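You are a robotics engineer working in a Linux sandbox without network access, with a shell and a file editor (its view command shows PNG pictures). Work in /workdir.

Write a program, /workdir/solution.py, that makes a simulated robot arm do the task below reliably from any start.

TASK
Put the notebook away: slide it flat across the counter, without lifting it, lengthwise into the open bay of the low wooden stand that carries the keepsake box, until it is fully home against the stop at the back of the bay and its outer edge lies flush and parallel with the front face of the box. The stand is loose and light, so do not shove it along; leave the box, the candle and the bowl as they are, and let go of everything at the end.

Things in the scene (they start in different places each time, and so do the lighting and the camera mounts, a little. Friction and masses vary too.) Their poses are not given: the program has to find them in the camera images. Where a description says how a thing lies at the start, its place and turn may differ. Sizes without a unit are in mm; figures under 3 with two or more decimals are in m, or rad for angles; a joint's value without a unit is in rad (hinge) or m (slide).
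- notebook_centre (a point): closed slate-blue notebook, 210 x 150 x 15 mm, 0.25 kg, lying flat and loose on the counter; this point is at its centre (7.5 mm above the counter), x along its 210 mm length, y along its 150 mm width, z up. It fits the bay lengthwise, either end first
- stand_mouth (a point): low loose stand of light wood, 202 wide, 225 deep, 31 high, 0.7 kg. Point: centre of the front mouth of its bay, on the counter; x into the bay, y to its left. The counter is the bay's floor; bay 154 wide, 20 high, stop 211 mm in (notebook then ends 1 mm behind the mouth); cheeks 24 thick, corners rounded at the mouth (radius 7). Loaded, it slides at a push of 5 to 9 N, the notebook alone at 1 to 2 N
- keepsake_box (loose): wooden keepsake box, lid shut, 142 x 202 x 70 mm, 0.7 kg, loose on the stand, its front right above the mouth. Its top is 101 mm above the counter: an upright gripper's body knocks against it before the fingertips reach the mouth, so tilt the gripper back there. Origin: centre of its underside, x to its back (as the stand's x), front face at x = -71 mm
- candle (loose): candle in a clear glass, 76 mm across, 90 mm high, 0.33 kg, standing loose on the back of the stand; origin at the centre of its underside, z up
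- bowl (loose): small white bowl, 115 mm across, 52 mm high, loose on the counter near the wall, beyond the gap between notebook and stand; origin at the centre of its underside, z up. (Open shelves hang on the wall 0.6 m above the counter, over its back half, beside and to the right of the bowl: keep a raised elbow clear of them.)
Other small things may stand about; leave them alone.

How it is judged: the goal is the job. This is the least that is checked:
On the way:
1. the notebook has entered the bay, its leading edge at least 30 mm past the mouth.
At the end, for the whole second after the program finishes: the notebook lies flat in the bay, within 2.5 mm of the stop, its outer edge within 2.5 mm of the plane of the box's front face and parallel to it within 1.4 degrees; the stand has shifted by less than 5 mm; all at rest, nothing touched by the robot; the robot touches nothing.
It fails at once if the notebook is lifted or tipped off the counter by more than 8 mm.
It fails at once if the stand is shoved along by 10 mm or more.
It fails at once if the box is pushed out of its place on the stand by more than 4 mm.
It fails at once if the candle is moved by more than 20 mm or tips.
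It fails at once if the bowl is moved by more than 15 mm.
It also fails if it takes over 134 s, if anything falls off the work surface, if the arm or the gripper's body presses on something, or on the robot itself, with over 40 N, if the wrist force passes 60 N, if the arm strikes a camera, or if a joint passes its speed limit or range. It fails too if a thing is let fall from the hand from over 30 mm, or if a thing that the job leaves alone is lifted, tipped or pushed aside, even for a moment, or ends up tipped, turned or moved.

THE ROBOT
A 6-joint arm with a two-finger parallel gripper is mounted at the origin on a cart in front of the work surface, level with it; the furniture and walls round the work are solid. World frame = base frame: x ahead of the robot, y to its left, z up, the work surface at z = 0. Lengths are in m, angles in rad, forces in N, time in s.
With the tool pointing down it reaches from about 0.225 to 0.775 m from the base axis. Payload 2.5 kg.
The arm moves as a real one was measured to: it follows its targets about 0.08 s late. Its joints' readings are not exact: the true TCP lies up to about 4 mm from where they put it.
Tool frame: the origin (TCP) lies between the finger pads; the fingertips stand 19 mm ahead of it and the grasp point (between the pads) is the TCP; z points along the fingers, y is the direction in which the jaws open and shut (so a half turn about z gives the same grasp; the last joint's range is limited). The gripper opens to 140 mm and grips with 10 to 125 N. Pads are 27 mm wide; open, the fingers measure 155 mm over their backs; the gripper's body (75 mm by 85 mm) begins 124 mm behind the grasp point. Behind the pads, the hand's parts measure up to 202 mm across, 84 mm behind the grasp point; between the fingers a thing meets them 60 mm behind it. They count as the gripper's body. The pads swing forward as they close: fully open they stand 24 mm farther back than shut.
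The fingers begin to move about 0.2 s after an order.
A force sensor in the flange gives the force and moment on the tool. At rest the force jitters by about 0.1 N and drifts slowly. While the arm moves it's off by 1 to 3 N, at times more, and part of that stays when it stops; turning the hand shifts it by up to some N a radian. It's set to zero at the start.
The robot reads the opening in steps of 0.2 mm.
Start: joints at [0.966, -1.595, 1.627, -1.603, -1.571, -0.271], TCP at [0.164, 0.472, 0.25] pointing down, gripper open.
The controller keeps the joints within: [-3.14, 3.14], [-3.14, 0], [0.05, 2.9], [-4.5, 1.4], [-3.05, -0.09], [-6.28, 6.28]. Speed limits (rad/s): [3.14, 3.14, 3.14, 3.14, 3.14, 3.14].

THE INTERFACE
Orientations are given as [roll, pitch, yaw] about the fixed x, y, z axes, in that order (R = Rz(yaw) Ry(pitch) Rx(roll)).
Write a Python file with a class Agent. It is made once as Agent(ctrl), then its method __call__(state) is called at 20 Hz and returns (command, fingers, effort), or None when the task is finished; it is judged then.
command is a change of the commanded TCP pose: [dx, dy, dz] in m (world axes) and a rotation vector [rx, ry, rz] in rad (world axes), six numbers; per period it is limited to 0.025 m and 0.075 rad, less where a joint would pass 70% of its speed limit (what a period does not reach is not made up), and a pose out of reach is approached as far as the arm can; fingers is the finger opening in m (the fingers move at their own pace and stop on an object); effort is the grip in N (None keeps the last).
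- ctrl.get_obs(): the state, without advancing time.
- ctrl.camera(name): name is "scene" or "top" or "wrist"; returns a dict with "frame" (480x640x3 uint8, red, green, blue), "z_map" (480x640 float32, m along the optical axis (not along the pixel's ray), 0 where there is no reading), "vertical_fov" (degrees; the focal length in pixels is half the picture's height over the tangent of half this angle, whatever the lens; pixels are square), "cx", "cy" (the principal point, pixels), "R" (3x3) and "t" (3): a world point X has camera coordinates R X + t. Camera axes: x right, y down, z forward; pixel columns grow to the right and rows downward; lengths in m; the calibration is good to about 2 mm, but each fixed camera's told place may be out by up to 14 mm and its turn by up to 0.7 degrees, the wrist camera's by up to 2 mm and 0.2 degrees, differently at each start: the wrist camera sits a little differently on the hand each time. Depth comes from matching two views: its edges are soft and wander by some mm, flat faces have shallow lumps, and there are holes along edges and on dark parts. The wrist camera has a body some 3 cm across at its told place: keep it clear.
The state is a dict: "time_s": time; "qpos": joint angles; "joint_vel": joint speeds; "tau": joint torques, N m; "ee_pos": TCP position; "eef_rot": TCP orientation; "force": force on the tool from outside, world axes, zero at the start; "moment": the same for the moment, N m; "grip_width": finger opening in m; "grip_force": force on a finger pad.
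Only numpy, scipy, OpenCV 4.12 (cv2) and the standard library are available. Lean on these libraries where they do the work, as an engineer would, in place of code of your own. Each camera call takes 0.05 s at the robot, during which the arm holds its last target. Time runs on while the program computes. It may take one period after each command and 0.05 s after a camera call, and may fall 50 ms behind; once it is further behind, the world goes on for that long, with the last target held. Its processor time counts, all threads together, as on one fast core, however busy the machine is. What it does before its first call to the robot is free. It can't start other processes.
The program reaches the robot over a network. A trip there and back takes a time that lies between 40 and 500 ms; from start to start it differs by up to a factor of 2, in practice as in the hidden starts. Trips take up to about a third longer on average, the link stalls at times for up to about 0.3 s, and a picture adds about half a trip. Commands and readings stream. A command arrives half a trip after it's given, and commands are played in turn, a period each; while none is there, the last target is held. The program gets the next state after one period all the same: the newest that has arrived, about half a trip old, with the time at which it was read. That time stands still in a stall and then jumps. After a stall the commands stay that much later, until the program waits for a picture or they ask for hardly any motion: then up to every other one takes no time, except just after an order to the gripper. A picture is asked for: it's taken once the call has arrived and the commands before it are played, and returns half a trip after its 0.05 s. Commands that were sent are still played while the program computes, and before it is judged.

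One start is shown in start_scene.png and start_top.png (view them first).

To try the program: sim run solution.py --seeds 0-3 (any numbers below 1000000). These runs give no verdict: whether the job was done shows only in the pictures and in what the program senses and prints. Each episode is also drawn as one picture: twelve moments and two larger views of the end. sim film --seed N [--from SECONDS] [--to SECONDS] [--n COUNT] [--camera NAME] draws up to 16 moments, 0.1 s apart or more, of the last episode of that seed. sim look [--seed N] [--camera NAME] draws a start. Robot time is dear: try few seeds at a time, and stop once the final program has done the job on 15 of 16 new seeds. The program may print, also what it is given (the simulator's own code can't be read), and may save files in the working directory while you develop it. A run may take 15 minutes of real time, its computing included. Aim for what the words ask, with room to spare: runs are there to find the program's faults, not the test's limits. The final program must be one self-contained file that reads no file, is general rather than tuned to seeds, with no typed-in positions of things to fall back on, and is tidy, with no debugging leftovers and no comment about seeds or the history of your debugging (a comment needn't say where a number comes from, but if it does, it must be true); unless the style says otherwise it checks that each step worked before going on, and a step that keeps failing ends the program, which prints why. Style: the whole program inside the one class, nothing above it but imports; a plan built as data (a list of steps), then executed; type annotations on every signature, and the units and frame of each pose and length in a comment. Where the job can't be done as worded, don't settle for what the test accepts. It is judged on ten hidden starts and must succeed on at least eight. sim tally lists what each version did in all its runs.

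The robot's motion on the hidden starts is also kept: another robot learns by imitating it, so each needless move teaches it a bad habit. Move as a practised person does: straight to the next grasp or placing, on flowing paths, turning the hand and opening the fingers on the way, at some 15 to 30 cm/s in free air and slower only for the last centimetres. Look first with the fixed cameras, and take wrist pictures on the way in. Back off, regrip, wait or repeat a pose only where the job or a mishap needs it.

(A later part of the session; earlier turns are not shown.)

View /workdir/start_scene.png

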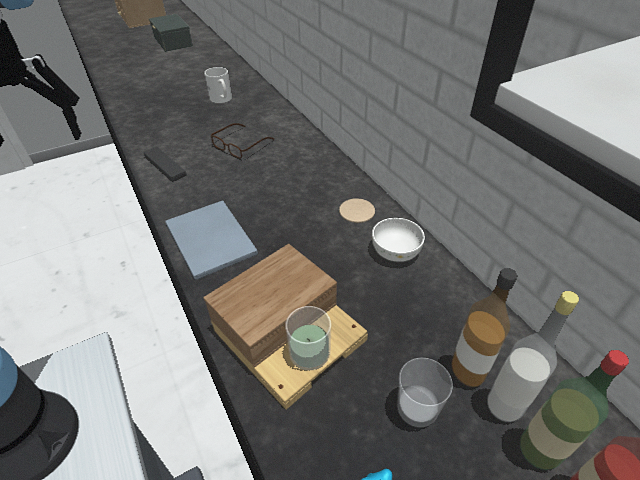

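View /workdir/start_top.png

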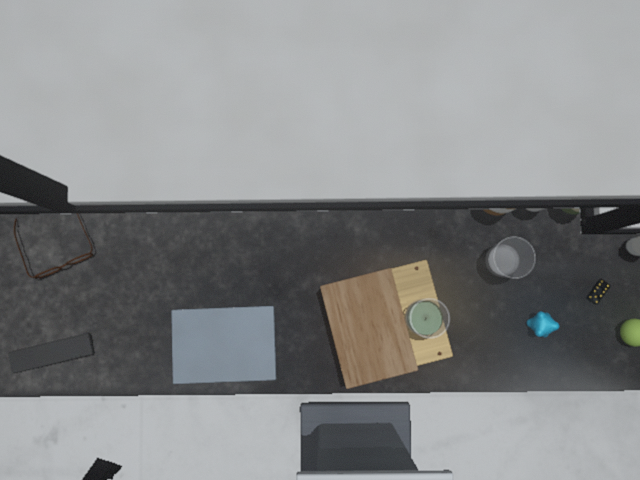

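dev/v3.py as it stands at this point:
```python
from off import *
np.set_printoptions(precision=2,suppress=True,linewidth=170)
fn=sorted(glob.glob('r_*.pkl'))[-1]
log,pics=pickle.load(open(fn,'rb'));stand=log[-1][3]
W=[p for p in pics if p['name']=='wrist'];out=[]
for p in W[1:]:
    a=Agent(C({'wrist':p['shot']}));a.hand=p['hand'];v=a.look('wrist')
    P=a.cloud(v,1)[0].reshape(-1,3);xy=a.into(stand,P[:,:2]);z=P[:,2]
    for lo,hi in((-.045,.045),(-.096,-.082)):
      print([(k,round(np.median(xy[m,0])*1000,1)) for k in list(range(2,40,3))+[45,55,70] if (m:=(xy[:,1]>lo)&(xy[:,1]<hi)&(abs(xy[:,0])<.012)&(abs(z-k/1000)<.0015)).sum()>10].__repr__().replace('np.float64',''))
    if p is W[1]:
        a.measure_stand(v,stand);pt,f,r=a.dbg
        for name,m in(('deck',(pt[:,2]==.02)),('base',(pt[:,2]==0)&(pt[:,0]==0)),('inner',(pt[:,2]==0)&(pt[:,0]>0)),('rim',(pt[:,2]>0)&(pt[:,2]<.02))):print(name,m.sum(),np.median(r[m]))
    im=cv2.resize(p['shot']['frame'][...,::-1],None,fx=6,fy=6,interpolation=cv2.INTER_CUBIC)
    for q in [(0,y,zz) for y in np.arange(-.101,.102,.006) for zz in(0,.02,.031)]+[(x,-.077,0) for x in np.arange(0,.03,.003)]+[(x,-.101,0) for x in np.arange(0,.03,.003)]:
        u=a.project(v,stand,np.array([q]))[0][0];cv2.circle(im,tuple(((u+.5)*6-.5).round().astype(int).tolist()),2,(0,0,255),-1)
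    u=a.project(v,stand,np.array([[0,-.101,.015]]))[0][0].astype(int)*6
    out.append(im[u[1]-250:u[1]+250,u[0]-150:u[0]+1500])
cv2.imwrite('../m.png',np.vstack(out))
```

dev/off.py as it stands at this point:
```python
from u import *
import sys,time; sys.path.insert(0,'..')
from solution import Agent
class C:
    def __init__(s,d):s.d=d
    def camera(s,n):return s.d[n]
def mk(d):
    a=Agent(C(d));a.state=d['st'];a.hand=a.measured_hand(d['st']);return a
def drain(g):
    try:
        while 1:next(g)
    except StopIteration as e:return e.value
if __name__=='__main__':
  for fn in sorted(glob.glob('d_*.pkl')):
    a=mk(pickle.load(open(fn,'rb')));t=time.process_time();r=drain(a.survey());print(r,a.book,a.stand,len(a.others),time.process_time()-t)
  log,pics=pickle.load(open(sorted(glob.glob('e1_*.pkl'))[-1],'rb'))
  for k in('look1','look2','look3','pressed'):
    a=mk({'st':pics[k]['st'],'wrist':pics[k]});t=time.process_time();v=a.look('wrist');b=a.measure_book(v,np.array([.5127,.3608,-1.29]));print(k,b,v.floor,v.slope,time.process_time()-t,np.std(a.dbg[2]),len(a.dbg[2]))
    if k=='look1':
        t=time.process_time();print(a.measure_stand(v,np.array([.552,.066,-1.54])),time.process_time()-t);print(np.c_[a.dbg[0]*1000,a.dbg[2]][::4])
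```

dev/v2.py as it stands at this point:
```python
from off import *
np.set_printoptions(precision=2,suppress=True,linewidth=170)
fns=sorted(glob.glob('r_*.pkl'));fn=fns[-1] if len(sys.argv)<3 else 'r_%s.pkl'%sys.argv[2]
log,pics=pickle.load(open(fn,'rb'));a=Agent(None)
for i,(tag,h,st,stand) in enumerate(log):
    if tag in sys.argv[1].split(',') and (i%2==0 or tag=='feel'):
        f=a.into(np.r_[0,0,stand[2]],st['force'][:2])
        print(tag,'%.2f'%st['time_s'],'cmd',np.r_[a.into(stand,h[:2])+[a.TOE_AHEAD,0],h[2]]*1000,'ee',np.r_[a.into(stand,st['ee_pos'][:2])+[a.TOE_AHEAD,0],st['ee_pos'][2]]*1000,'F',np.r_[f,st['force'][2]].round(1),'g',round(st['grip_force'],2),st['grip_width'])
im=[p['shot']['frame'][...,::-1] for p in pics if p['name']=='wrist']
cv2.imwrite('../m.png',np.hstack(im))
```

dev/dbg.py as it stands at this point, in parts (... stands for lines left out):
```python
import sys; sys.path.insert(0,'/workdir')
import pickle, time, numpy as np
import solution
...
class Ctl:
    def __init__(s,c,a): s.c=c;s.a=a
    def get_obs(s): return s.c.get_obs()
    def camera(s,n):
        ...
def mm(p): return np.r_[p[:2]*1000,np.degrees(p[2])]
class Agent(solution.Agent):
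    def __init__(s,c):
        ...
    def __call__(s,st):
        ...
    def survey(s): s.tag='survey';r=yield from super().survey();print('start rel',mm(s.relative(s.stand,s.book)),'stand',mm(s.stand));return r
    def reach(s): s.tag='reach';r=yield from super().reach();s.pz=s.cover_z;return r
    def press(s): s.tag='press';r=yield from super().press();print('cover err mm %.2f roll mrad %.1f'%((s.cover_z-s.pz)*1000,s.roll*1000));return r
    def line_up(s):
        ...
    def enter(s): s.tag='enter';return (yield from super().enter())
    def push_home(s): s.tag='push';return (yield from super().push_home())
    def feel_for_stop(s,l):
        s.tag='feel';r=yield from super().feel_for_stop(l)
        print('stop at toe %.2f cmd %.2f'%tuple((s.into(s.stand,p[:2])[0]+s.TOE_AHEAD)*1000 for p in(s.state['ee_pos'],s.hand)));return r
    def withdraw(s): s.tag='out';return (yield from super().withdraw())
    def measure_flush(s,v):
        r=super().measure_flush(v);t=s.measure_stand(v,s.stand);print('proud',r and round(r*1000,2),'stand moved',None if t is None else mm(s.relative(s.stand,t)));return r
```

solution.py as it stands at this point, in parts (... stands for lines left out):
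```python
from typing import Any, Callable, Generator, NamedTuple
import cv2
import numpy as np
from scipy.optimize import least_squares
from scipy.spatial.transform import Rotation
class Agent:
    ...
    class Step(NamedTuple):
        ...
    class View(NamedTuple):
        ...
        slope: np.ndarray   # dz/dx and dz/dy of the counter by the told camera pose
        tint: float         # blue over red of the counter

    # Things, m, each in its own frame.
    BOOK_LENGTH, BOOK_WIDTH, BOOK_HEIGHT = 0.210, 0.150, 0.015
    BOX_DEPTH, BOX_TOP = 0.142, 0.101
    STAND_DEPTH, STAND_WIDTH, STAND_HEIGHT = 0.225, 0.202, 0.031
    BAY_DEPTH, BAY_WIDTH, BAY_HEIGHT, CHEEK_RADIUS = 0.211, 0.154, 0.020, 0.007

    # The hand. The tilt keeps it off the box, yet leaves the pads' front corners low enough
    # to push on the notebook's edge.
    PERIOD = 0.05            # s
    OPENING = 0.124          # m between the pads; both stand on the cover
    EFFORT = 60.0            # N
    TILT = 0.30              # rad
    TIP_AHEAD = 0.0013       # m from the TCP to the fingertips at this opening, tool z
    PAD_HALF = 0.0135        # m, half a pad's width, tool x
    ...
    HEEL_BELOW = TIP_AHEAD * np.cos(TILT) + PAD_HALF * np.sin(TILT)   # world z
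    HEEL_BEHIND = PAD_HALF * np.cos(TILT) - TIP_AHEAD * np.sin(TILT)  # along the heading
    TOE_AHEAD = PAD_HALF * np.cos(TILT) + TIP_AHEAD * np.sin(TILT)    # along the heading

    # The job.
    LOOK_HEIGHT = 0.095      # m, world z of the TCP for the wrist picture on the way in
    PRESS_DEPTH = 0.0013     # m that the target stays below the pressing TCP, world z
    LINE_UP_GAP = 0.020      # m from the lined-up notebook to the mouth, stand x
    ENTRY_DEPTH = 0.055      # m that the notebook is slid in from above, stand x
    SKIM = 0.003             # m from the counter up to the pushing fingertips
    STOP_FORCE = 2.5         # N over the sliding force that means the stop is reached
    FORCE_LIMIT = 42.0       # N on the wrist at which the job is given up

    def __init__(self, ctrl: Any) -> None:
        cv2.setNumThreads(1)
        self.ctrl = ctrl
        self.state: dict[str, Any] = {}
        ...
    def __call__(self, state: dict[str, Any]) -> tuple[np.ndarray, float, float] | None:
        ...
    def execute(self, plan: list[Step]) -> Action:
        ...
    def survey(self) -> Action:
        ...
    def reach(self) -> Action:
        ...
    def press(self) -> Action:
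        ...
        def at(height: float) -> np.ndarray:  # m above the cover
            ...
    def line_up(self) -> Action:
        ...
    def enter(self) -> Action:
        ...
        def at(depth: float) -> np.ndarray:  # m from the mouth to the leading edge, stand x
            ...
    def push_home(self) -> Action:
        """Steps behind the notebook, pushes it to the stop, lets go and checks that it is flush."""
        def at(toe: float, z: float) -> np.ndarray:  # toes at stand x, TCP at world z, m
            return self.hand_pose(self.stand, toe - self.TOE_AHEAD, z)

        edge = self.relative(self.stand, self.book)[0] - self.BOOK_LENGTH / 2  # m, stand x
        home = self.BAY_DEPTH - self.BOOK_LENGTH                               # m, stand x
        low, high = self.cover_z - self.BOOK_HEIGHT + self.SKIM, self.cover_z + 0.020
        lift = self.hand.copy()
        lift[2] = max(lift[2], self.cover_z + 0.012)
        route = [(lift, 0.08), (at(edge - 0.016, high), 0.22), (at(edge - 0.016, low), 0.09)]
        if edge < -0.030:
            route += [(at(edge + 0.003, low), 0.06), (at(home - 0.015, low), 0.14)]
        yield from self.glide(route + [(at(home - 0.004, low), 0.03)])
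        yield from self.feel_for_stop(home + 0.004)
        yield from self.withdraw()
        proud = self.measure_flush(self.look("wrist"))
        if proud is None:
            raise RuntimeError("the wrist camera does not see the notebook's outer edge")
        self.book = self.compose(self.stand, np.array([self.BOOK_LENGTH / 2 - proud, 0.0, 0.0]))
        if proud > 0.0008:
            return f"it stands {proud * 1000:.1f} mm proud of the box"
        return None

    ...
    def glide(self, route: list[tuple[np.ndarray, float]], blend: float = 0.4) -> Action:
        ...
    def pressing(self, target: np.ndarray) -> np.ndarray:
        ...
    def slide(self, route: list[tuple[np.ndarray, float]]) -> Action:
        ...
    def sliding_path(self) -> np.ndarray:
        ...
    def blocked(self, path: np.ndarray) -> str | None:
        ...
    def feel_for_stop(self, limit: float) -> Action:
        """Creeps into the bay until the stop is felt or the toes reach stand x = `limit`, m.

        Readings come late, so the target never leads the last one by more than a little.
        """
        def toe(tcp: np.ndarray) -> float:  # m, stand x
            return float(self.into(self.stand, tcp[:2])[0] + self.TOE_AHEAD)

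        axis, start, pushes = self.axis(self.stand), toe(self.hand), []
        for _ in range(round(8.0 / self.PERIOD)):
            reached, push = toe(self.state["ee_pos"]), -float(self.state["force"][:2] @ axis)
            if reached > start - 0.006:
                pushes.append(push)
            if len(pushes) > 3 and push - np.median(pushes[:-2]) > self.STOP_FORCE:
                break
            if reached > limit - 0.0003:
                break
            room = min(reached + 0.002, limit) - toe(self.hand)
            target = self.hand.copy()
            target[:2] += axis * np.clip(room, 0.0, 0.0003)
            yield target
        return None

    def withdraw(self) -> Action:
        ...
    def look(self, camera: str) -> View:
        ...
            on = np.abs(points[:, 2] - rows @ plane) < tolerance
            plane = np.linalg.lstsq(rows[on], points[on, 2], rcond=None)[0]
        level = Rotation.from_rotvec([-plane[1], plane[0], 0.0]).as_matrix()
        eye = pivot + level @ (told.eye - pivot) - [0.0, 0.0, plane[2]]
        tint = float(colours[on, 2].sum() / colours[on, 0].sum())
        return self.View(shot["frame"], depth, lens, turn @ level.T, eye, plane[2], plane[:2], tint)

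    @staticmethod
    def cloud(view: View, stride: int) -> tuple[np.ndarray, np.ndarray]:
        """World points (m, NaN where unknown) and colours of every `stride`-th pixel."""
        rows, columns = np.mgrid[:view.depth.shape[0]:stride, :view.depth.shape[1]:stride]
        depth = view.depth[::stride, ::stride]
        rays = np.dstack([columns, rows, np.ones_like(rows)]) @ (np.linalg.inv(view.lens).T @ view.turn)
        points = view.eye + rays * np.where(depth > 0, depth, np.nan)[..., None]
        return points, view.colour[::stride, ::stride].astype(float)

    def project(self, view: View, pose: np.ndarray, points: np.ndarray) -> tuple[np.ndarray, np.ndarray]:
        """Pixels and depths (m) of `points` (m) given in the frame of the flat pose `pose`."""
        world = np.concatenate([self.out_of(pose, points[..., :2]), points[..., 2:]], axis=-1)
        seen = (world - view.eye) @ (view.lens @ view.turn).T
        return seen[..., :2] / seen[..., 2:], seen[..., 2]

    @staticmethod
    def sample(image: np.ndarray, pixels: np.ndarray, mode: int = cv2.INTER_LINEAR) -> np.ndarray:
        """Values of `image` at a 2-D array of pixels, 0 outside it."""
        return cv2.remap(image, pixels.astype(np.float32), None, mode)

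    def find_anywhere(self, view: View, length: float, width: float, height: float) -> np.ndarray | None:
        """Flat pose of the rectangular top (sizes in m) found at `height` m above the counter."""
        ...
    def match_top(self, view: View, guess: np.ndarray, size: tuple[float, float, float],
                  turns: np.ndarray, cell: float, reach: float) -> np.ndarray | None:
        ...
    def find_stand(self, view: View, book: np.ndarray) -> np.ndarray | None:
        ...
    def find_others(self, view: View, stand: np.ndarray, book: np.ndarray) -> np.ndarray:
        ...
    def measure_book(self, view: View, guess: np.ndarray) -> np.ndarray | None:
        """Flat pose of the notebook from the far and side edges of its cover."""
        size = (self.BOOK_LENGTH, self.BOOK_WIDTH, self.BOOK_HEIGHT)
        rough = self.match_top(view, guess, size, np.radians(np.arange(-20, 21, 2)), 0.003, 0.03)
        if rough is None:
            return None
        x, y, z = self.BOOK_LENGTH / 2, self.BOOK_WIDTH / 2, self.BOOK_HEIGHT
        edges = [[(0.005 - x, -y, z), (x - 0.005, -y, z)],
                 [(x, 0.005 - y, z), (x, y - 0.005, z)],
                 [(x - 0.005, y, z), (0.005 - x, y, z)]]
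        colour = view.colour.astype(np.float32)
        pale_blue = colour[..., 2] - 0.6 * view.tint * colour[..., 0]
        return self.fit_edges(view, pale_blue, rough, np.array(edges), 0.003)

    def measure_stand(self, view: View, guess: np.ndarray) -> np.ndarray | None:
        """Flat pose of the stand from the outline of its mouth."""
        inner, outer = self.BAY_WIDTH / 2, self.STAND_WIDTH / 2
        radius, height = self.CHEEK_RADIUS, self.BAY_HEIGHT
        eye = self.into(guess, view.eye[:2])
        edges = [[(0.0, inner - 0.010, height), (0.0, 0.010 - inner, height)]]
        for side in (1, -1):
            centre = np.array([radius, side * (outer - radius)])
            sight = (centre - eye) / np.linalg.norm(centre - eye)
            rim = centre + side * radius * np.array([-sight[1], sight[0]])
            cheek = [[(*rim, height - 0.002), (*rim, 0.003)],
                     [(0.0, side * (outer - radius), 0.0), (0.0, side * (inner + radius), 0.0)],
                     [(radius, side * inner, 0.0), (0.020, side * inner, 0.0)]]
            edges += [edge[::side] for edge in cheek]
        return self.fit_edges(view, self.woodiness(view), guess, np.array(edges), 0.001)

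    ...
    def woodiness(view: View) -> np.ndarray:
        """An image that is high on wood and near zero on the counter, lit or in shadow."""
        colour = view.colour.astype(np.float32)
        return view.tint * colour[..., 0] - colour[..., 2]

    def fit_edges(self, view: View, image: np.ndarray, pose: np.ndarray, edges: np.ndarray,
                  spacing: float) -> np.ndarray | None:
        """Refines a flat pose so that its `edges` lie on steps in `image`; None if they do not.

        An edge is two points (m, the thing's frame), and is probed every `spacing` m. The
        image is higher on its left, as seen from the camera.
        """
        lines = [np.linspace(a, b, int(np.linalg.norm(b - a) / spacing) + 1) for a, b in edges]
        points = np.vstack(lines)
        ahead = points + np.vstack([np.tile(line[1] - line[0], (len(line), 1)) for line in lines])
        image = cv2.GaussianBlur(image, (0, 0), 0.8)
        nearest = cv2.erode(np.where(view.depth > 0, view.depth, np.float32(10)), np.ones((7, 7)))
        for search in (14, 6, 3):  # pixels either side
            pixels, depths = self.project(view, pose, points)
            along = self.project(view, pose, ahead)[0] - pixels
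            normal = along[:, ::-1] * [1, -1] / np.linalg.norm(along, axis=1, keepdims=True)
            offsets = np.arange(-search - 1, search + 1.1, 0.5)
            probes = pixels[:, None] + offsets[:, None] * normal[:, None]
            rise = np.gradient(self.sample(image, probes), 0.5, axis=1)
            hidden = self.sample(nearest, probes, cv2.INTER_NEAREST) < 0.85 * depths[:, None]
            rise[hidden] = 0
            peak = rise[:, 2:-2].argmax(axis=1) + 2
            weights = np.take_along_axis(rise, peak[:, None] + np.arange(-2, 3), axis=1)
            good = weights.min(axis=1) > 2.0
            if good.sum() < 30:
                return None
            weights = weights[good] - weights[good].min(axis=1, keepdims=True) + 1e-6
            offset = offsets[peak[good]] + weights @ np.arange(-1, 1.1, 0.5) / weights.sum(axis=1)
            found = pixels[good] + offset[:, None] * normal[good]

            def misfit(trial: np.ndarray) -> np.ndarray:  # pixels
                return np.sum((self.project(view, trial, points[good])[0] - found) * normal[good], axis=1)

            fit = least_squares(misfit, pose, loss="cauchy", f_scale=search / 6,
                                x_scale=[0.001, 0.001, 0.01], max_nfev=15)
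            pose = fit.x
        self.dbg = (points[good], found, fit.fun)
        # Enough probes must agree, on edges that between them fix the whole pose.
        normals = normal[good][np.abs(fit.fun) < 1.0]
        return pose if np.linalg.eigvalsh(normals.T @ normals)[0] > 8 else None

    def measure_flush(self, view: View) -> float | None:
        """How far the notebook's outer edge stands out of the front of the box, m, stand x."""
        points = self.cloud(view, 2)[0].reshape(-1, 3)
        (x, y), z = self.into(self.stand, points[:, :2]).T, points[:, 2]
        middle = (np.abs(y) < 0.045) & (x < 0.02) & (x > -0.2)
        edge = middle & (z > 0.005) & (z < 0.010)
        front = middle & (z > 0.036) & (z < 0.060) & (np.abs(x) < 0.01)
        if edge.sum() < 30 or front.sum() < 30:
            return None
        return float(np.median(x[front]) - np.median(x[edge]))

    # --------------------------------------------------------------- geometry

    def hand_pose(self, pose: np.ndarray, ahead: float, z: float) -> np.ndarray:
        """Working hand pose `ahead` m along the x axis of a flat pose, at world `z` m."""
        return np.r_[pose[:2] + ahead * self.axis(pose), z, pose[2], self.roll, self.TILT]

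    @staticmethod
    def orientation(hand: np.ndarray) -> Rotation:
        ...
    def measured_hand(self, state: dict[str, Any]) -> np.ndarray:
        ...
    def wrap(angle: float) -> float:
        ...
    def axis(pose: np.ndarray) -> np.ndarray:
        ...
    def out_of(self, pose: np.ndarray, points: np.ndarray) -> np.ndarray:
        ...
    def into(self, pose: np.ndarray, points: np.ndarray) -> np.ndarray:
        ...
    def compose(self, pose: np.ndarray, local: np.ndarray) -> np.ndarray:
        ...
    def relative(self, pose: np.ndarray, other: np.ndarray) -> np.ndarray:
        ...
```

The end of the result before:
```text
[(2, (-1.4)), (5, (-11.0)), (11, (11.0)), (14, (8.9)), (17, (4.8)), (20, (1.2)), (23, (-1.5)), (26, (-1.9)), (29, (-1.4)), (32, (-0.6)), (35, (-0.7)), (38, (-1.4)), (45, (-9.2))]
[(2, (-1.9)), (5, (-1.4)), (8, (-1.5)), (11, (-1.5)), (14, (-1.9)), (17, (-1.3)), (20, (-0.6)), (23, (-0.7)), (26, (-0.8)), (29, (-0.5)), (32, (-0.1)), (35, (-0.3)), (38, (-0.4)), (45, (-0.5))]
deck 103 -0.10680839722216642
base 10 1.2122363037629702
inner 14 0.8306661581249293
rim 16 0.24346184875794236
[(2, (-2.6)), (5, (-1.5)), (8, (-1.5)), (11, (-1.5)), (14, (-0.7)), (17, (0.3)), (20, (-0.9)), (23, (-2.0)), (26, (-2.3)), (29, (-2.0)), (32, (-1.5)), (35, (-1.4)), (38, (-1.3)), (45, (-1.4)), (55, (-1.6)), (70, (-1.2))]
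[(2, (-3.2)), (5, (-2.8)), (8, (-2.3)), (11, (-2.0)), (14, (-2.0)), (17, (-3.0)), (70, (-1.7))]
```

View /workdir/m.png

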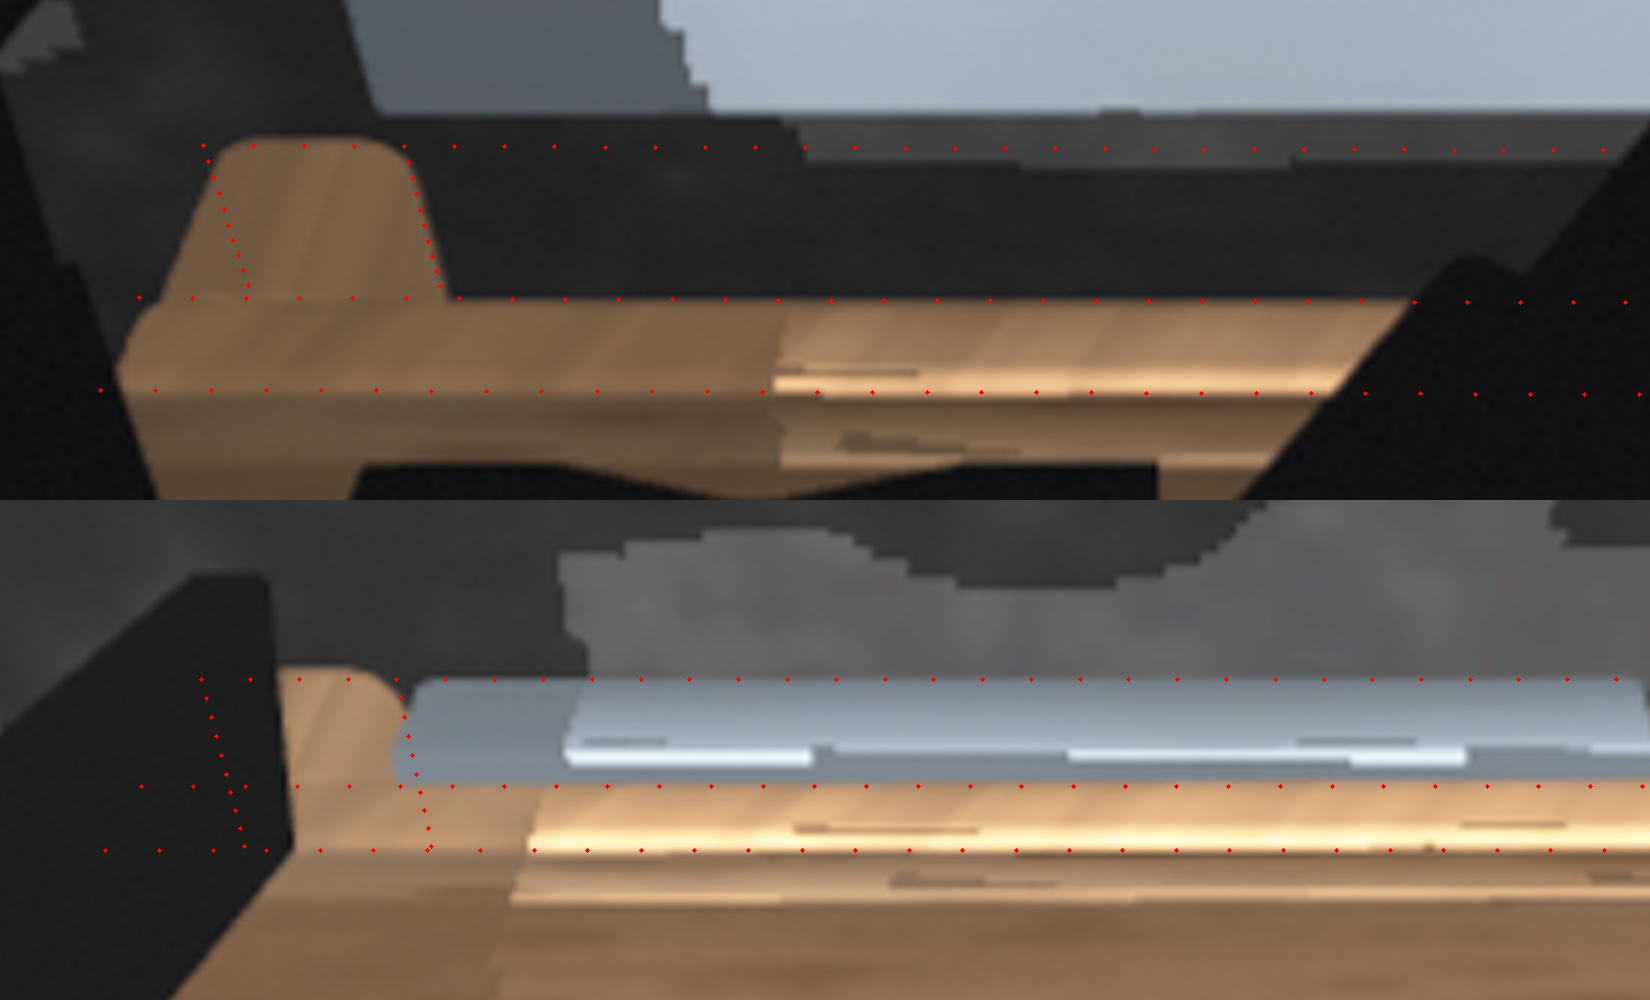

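```bash
cd /workdir; python3 - <<'E'
s=open('solution.py').read()
def rep(a,b):
    global s
    assert s.count(a)==1,a
    s=s.replace(a,b)
rep('''0.020, 0.007

''','''0.020, 0.007
    BEVEL = 0.0007  # the rounded edge over the mouth shows this much farther in and higher up

''')
rep("edges = [[(0.0, inner - 0.010, height), (0.0, 0.010 - inner, height)]]","edges = [self.lintel()]")
rep('''    @staticmethod
    def woodiness(''','''    def lintel(self) -> list[tuple[float, float, float]]:
        """The edge over the mouth, m, stand frame."""
        y = self.BAY_WIDTH / 2 - 0.010
        return [(self.BEVEL, side * y, self.BAY_HEIGHT + self.BEVEL) for side in (1, -1)]

    @staticmethod
    def blueness(view: View) -> np.ndarray:
        """An image that is higher on the notebook than on the counter, even in shadow."""
        colour = view.colour.astype(np.float32)
        return colour[..., 2] - 0.6 * view.tint * colour[..., 0]

    @staticmethod
    def woodiness(''')
rep('''        colour = view.colour.astype(np.float32)
        pale_blue = colour[..., 2] - 0.6 * view.tint * colour[..., 0]
        return self.fit_edges(view, pale_blue, rough, np.array(edges), 0.003)''','''        return self.fit_edges(view, self.blueness(view), rough, np.array(edges), 0.003)''')
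i=s.index('        """How far the notebook\'s outer edge stands');j=s.index('    # --------------------------------------------------------------- geometry')
s=s[:i]+'''        """How far the notebook's outer edge stands out of the mouth, m, stand x."""
        stand = self.fit_edges(view, self.woodiness(view), self.stand, np.array([self.lintel()]), 0.001)
        points = self.cloud(view, 2)[0].reshape(-1, 3)
        (x, y), z = self.into(self.stand, points[:, :2]).T, points[:, 2]
        face = (np.abs(y) < 0.045) & (np.abs(z - self.BOOK_HEIGHT / 2) < 0.003) & (x > -0.2)
        if stand is None or face.sum() < 30:
            return None
        rough = self.compose(stand, np.array([np.median(x[face]), 0.0, 0.0]))
        foot = np.array([[(0.0, 0.055, 0.0), (0.0, -0.055, 0.0)]])
        edge = self.fit_edges(view, self.blueness(view), rough, foot, 0.001, (3, 2))
        return None if edge is None else -float(self.relative(stand, edge)[0])

'''+s[j:]
rep("spacing: float) -> np.ndarray | None:","spacing: float, searches: tuple[int, ...] = (14, 6, 3)) -> np.ndarray | None:")
rep("        for search in (14, 6, 3):  # pixels either side\n","        start = pose\n        for search in searches:\n")
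rep('''                return np.sum((self.project(view, trial, points[good])[0] - found) * normal[good], axis=1)
''','''                across = (self.project(view, trial, points[good])[0] - found) * normal[good]
                return np.r_[across.sum(axis=1), trial - start]
''')
rep("self.dbg = (points[good], found, fit.fun)","self.dbg = (points[good], found, fit.fun[:-3])")
rep('''        normals = normal[good][np.abs(fit.fun) < 1.0]
        return pose if np.linalg.eigvalsh(normals.T @ normals)[0] > 8 else None''','''        normals = normal[good][np.abs(fit.fun[:-3]) < 1.0]
        support = np.linalg.eigvalsh(normals.T @ normals)
        return pose if support[1] > 25 and (len(edges) == 1 or support[0] > 8) else None''')
rep("STOP_FORCE = 2.5         # N over the sliding force that means the stop is reached","STOP_FORCE = 0.7         # N on a pad, over the sliding force, that means the stop is reached")
rep('''            reached, push = toe(self.state["ee_pos"]), -float(self.state["force"][:2] @ axis)
            if reached > start - 0.006:
                pushes.append(push)
            if len(pushes) > 3 and push - np.median(pushes[:-2]) > self.STOP_FORCE:
                break
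''','''            reached = toe(self.state["ee_pos"])
            pushes.append(self.state["grip_force"])
            if reached > start - 0.004 and min(pushes[-2:]) > np.median(pushes) + self.STOP_FORCE:
                break
''')
rep("room = min(reached + 0.002, limit)","room = min(reached + 0.0015, limit)")
rep("(at(home - 0.004, low), 0.03)","(at(home - 0.005, low), 0.03)")
rep("if proud > 0.0008:","if proud > 0.0005:")
open('solution.py','w').write(s)
s=open('dev/dbg.py').read()
rep("t=s.measure_stand(v,s.stand)","t=s.fit_edges(v,s.woodiness(v),s.stand,np.array([s.lintel()]),.001)")
rep("        print('stop at","        c=[l for l in s.log if l[0]=='feel'];b=np.median([l[2]['grip_force'] for l in c]);k=[l for l in c if l[2]['grip_force']<b+.2][-1];print('base %.2f contact %.2f'%(b,(s.into(s.stand,k[2]['ee_pos'][:2])[0]+s.TOE_AHEAD)*1000),end=' ')\n        print('stop at")
open('dev/dbg.py','w').write(s)
E
cd dev; python3 v3.py | grep -v '^\['; python3 - <<'E'
from off import *
log,pics=pickle.load(open(sorted(glob.glob('r_*.pkl'))[-1],'rb'));p=pics[-1]
a=Agent(C({'wrist':p['shot']}));a.hand=p['hand'];a.stand=p['stand'];print(a.measure_flush(a.look('wrist')),len(a.dbg[2]),np.std(a.dbg[2]))
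E
cd ..; for s in 43 14 24; do sim run dev/dbg.py --seeds $s; done
```

```text
deck 0 nan
base 10 -0.10954225808297725
inner 14 0.16487080745007077
rim 16 0.11814618530547616
-0.001858522528971049 111 0.055867027152588455
seed 43: ran (14.53 s, 0.07 s of it while the program computed)
  peaks (forces smoothed over 0.04 s; joint_speed as a share of its limit): {'wrist_N': 18.7, 'joint_speed': 0.21}
  printed:
    start rel [-109.14   37.53  -40.95] stand [485.61  42.55 -78.31]
    cover err mm -0.46 roll mrad -3.8
    slip [ 14.71   0.42 -14.06] stand upd [-0.17 -2.52 -0.12] rel [-110.12    2.7   -13.94]
    line the notebook up with the bay: it lies 3 mm aside, turned by -13.9 degrees, 5 mm from the mouth
    slip [ 14.9   -2.12 -13.51] stand upd [-0.53 -0.42  0.07] rel [-109.57   -1.57  -13.58]
    line the notebook up with the bay: it lies -2 mm aside, turned by -13.6 degrees, 5 mm from the mouth
    slip [0. 0. 0.] stand upd [0. 0. 0.] rel [-125.    0.    0.]
    line the notebook up with the bay: the wrist camera does not find the notebook and the mouth
    slip [0. 0. 0.] stand upd [0. 0. 0.] rel [-125.    0.    0.]
    line the notebook up with the bay: the wrist camera does not find the notebook and the mouth
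    slip [0. 0. 0.] stand upd [0. 0. 0.] rel [-125.    0.    0.]
    line the notebook up with the bay: the wrist camera does not find the notebook and the mouth
    Stopped, could not line the notebook up with the bay: the wrist camera does not find the notebook and the mouth
    t_end 12.9 1799215528886
seed 43 drawn, picture: /workdir/pics/film_9_43.png
1 run
seed 14: ran (16.97 s, 0.07 s of it while the program computed)
  peaks (forces smoothed over 0.04 s; joint_speed as a share of its limit): {'wrist_N': 24.7, 'joint_speed': 0.26}
  printed:
    start rel [-150.26  190.81  -11.95] stand [431.71 127.24 -65.35]
    cover err mm -1.06 roll mrad 2.0
    slip [-0.31  1.57  0.42] stand upd [ 1.6 -2.9 -0.1] rel [-126.92    4.25    0.52]
    base 0.43 contact -0.42 stop at toe -0.15 cmd 1.33
    proud -1.88 stand moved [ 0.38 -0.    0.05]
    Done: the notebook is home.
    t_end 15.0667 1799215550913
seed 14 drawn, picture: /workdir/pics/film_10_14.png
1 run
seed 24: ran (4.43 s, 0.13 s of it while the program computed)
  peaks (forces smoothed over 0.04 s; joint_speed as a share of its limit): {'wrist_N': 0.02, 'joint_speed': 0.0}
  printed:
    start rel [-240.79 -183.94   24.05] stand [603.03  65.36 -92.34]
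    survey the counter: a thing that must be left alone stands in the notebook's way to the bay, at x = 0.56 m, y = 0.22 m
    start rel [-240.75 -184.03   24.07] stand [600.64  65.82 -92.35]
    survey the counter: a thing that must be left alone stands in the notebook's way to the bay, at x = 0.55 m, y = 0.22 m
    Stopped, could not survey the counter: a thing that must be left alone stands in the notebook's way to the bay, at x = 0.55 m, y = 0.22 m
    t_end 0.0 1799215560574
1 run
numpy/_core/fromnumeric.py:3860: RuntimeWarning: Mean of empty slice.
  return _methods._mean(a, axis=axis, dtype=dtype,
numpy/_core/_methods.py:144: RuntimeWarning: invalid value encountered in scalar divide
  ret = ret.dtype.type(ret / rcount)
```

```bash
cd /workdir/dev; python3 v2.py press,line 1799215528886
```

View /workdir/m.png

View /workdir/pics/film_10_14.png

```text
Traceback (most recent call last):
  File "/workdir/dev/v2.py", line 4, in <module>
    log,pics=pickle.load(open(fn,'rb'));a=Agent(None)
                         ~~~~^^^^^^^^^
FileNotFoundError: [Errno 2] No such file or directory: 'r_1799215528886.pkl'
```

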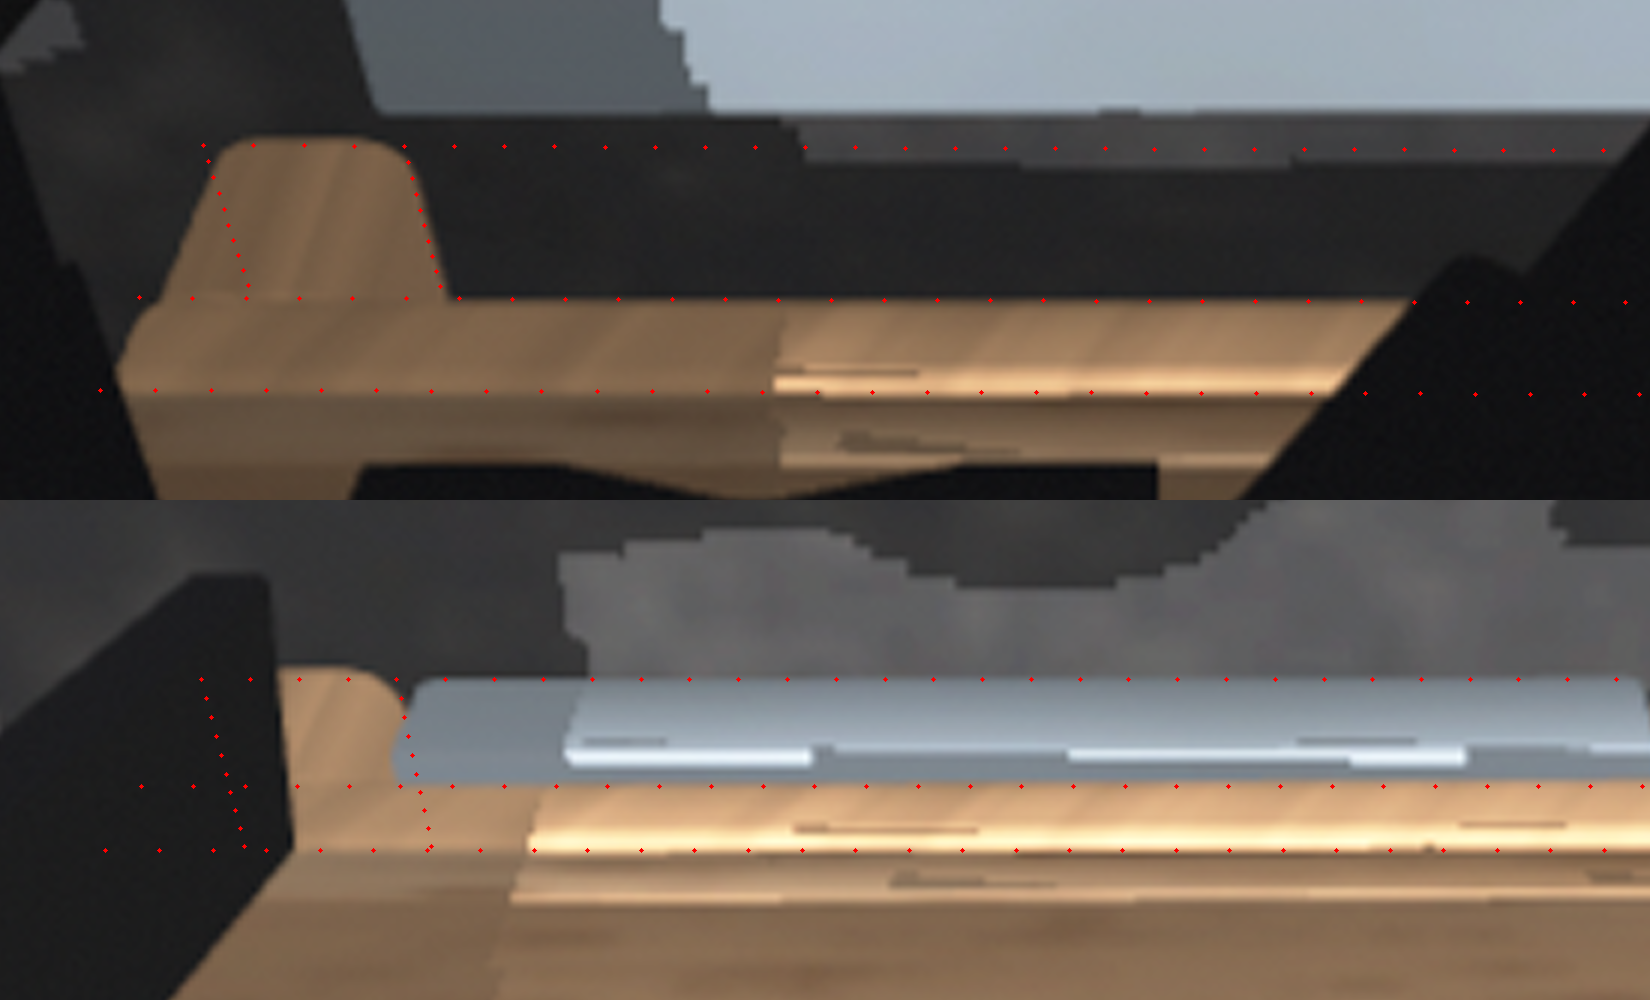

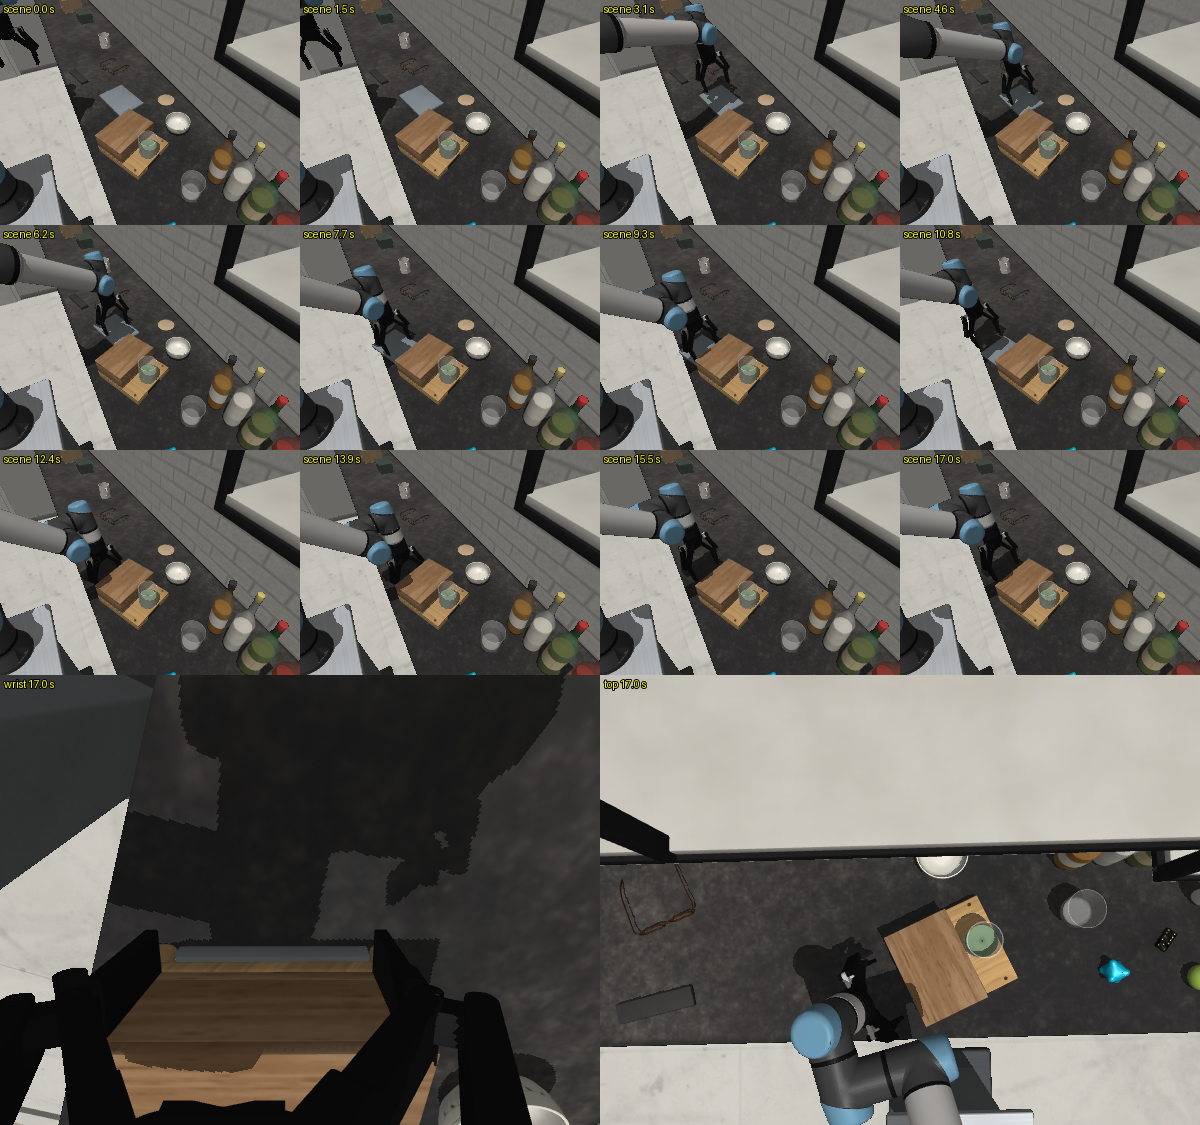

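```bash
cd /workdir/dev; sed -i "s/^fns=.*/fns=sorted(glob.glob('r_*.pkl'));fn=fns[-1] if len(sys.argv)<3 else min(fns,key=lambda f:abs(int(f[2:-4])-int(sys.argv[2])))/; s/'g',round/'M',st['moment'].round(2),'g',round/" v2.py; sed -i "s/cv2.imwrite.*/im+=[im[0]*0]*(-len(im)%3);cv2.imwrite('..\/m.png',np.vstack([np.hstack(im[i:i+3]) for i in range(0,len(im),3)]))/" v2.py;  python3 v2.py press,line 1799215528886
```

View /workdir/m.png

```text
press 3.17 cmd [-89.62  24.41  94.81] ee [-120.31    3.73  107.34] F [ 1.9 -0.4 -0.7] M [ 0.43 -0.33  0.03] g 0.0 0.12397
press 3.80 cmd [-89.47  24.63  91.8 ] ee [-89.63  24.39  94.99] F [ 1.  -0.2 -0.5] M [ 0.53 -0.27  0.01] g 0.0 0.12397
press 3.91 cmd [-89.03  25.3   82.72] ee [-89.62  24.39  95.  ] F [ 0.7 -0.2 -0.5] M [ 0.53 -0.27  0.01] g 0.0 0.12397
press 4.02 cmd [-88.36  26.33  68.85] ee [-89.63  24.39  95.  ] F [ 1.  -0.3 -0.5] M [ 0.54 -0.27  0.01] g 0.0 0.12397
press 4.12 cmd [-87.64  27.44  53.92] ee [-89.62  24.41  94.93] F [ 0.8 -0.4 -0.1] M [ 0.52 -0.28  0.01] g 0.0 0.12397
press 4.21 cmd [-86.98  28.45  40.  ] ee [-89.57  24.57  93.86] F [ 0.9 -0.5  0.3] M [ 0.52 -0.28  0.  ] g 0.0 0.12397
press 4.32 cmd [-86.55  29.11  30.13] ee [-89.32  25.09  88.61] F [ 1.3 -0.7 -0.1] M [ 0.51 -0.27  0.  ] g 0.0 0.12397
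press 4.42 cmd [-86.42  29.32  25.25] ee [-88.79  25.94  77.57] F [ 0.5 -1.1  0.3] M [ 0.51 -0.26  0.  ] g 0.0 0.12397
press 4.52 cmd [-86.41  29.33  22.64] ee [-88.09  26.87  63.17] F [ 0.4 -0.9 -0.9] M [ 0.55 -0.29  0.01] g 0.0 0.12397
press 4.62 cmd [-86.41  29.33  20.66] ee [-87.39  27.86  48.46] F [-0.6  0.1 -1.2] M [ 0.54 -0.28  0.01] g 0.0 0.12397
press 4.72 cmd [-86.41  29.33  19.69] ee [-86.8   28.59  35.92] F [ 0.5 -0.8 -1.3] M [ 0.56 -0.31  0.01] g 0.0 0.12397
press 4.82 cmd [-86.41  29.33  19.52] ee [-86.49  29.01  28.06] F [ 0.3 -0.9 -1.5] M [ 0.55 -0.32  0.02] g 0.0 0.12397
press 4.92 cmd [-86.41  29.33  19.52] ee [-86.41  29.21  24.16] F [ 0.7  0.1 -0.9] M [ 0.54 -0.29  0.  ] g 0.0 0.12397
press 5.02 cmd [-86.41  29.33  19.52] ee [-86.4   29.29  21.79] F [ 0.5 -0.2 -0.7] M [ 0.54 -0.28  0.01] g 0.0 0.12397
press 5.10 cmd [-86.41  29.33  18.92] ee [-86.4   29.29  20.41] F [ 0.5 -0.7 -0.8] M [ 0.53 -0.29  0.  ] g 0.02 0.12397
press 5.22 cmd [-86.41  29.33  18.61] ee [-86.38  29.38  19.82] F [-0.  -1.8  4.8] M [ 0.21  0.56 -0.11] g 2.99 0.12397
press 5.31 cmd [-86.41  29.33  18.56] ee [-86.38  29.39  19.81] F [ 0.3 -2.   4.9] M [ 0.18  0.63 -0.14] g 2.99 0.12397
line 5.42 cmd [-87.09  29.15  18.54] ee [-86.39  29.39  19.82] F [ 0.3 -2.   4.7] M [ 0.19  0.61 -0.12] g 2.93 0.12397
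line 5.51 cmd [-90.78  28.14  18.47] ee [-86.37  29.41  19.67] F [-0.1 -2.7  8.6] M [-0.02  1.11 -0.2 ] g 4.73 0.12397
line 5.62 cmd [-98.15  26.1   18.31] ee [-86.35  29.47  19.43] F [-0.7 -5.  15. ] M [-0.36  2.04 -0.36] g 7.82 0.12397
line 5.72 cmd [-106.59   23.6    18.21] ee [-86.36  29.49  19.4 ] F [-0.5 -5.4 15.4] M [-0.42  2.2  -0.4 ] g 8.13 0.12397
line 5.82 cmd [-112.48   21.09   18.15] ee [-86.51  29.47  19.4 ] F [ 0.5 -4.5 15.5] M [-0.75  2.03 -0.44] g 8.05 0.12397
line 5.92 cmd [-114.18   18.6    18.16] ee [-87.69  29.46  19.49] F [ 6.2  1.4 11.8] M [-1.61 -0.05  0.3 ] g 6.4 0.12397
line 6.02 cmd [-112.94   16.13   18.16] ee [-92.69  28.4   19.45] F [ 5.8  2.8 11.5] M [-1.43 -0.33  0.38] g 6.55 0.12397
line 6.10 cmd [-110.77   13.68   18.14] ee [-99.23  26.67  19.41] F [ 5.3  2.6 12.4] M [-1.46 -0.36  0.4 ] g 7.02 0.12397
line 6.21 cmd [-108.17   11.24   18.12] ee [-107.74   24.08   19.4 ] F [ 4.2  3.5 12.6] M [-1.2  -0.58  0.39] g 7.15 0.12397
line 6.31 cmd [-105.19    8.81   18.12] ee [-112.61   21.76   19.41] F [ 1.4  4.9 14. ] M [-0.27 -0.86  0.26] g 7.05 0.12397
line 6.42 cmd [-101.97    6.4    18.11] ee [-113.8    19.11   19.4 ] F [-2.4  3.8 15.1] M [ 0.83 -0.45 -0.12] g 7.47 0.12397
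line 6.52 cmd [-99.48   4.    18.09] ee [-112.41   16.55   19.36] F [-3.8  3.9 16. ] M [ 1.1  -0.02 -0.26] g 7.97 0.12397
line 6.62 cmd [-98.68   1.82  18.07] ee [-110.11   14.09   19.35] F [-5.   2.3 15.8] M [ 1.21  0.08 -0.31] g 8.24 0.12397
line 6.72 cmd [-98.98   0.45  18.06] ee [-107.46   11.66   19.35] F [-6.3  3.7 16.8] M [ 1.29  0.21 -0.29] g 8.42 0.12397
line 6.82 cmd [-99.19   0.03  18.05] ee [-104.4     9.22   19.35] F [-6.3  2.4 17.4] M [ 1.28  0.27 -0.28] g 8.57 0.12397
line 6.92 cmd [-99.09   2.27  18.05] ee [-101.25    9.1    19.35] F [-5.8  2.6 17.1] M [ 1.25  0.22 -0.23] g 8.66 0.12397
line 7.58 cmd [-99.87   2.11  18.11] ee [-99.29   3.84  19.46] F [-5.3  4.1 16.6] M [ 0.84 -0.4   0.06] g 8.45 0.12397
line 7.68 cmd [-102.15    1.63   18.13] ee [-99.29   3.84  19.46] F [-5.5  4.  16.6] M [ 0.85 -0.4   0.05] g 8.45 0.12397
line 7.76 cmd [-105.5     0.89   18.15] ee [-99.29   3.84  19.46] F [-5.4  4.1 16.7] M [ 0.84 -0.39  0.06] g 8.45 0.12397
line 7.88 cmd [-109.02    0.1    18.16] ee [-99.31   3.84  19.46] F [-5.4  4.  16.4] M [ 0.85 -0.41  0.05] g 8.45 0.12397
line 7.97 cmd [-111.93   -0.54   18.17] ee [-99.59   3.84  19.49] F [-5.2  5.2 15.9] M [ 0.96 -0.67  0.12] g 8.03 0.12397
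line 8.08 cmd [-113.43   -0.87   18.19] ee [-100.95    3.5    19.5 ] F [-2.7  4.5 14.2] M [ 0.36 -0.92  0.26] g 7.27 0.12397
line 8.18 cmd [-113.75   -0.94   18.21] ee [-103.66    2.91   19.53] F [-2.4  4.4 13.7] M [ 0.09 -1.08  0.36] g 6.97 0.12397
line 8.28 cmd [-113.27   -0.37   18.22] ee [-106.51    2.65   19.53] F [-1.4  4.9 14.2] M [-0.03 -1.15  0.4 ] g 6.79 0.12397
line 8.93 cmd [-114.06   -0.5    18.26] ee [-113.11    1.14   19.6 ] F [-1.8  3.6 12.7] M [-0.05 -1.12  0.4 ] g 6.71 0.12397
line 9.03 cmd [-116.45   -0.88   18.28] ee [-113.11    1.14   19.59] F [-1.9  3.5 12.9] M [-0.05 -1.11  0.39] g 6.71 0.12397
line 9.13 cmd [-120.07   -1.45   18.29] ee [-113.11    1.14   19.6 ] F [-1.7  3.5 13.3] M [-0.05 -1.12  0.39] g 6.71 0.12397
line 9.23 cmd [-123.84   -2.06   18.29] ee [-113.13    1.14   19.59] F [-2.   3.4 12.9] M [-0.05 -1.12  0.39] g 6.7 0.12397
line 9.33 cmd [-126.8    -2.54   18.3 ] ee [-113.52    1.11   19.61] F [-1.8  3.7 12.4] M [ 0.08 -1.16  0.38] g 6.45 0.12397
line 9.43 cmd [-128.21   -2.77   18.3 ] ee [-114.85    0.87   19.58] F [-0.6  3.6 11.9] M [ 0.04 -1.17  0.39] g 6.09 0.12397
line 9.53 cmd [-128.45   -2.81   18.28] ee [-117.74    0.39   19.57] F [-1.2  3.2 11.5] M [-0.03 -1.15  0.42] g 5.98 0.12397
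line 10.20 cmd [-128.45   -2.81   18.24] ee [-128.29   -1.74   19.46] F [-1.6 -0.7 13.8] M [-0.61 -0.02  0.03] g 7.17 0.12397
line 10.31 cmd [-128.45   -2.81   18.2 ] ee [-128.29   -1.74   19.46] F [-1.6 -0.6 13.6] M [-0.59 -0.03  0.03] g 7.17 0.12397
line 10.39 cmd [-128.45   -2.81   18.18] ee [-128.29   -1.74   19.46] F [-1.6 -0.8 13.6] M [-0.61 -0.02  0.03] g 7.17 0.12397
line 10.48 cmd [-128.45   -2.81   18.17] ee [-128.29   -1.74   19.46] F [-1.7 -0.8 13.6] M [-0.6  -0.02  0.02] g 7.18 0.12397
line 11.13 cmd [-128.45   -2.81   18.15] ee [-128.28   -1.73   19.4 ] F [-1.8 -1.4 15. ] M [-0.73  0.17 -0.03] g 7.88 0.12397
line 11.23 cmd [-128.45   -2.81   18.12] ee [-128.28   -1.73   19.39] F [-1.7 -1.2 15.1] M [-0.72  0.17 -0.04] g 7.88 0.12397
line 11.34 cmd [-128.45   -2.81   18.11] ee [-128.28   -1.73   19.4 ] F [-1.5 -1.3 15.3] M [-0.73  0.17 -0.03] g 7.88 0.12397
line 11.43 cmd [-128.45   -2.81   18.1 ] ee [-128.29   -1.73   19.4 ] F [-1.8 -1.  15.1] M [-0.73  0.17 -0.04] g 7.88 0.12397
```

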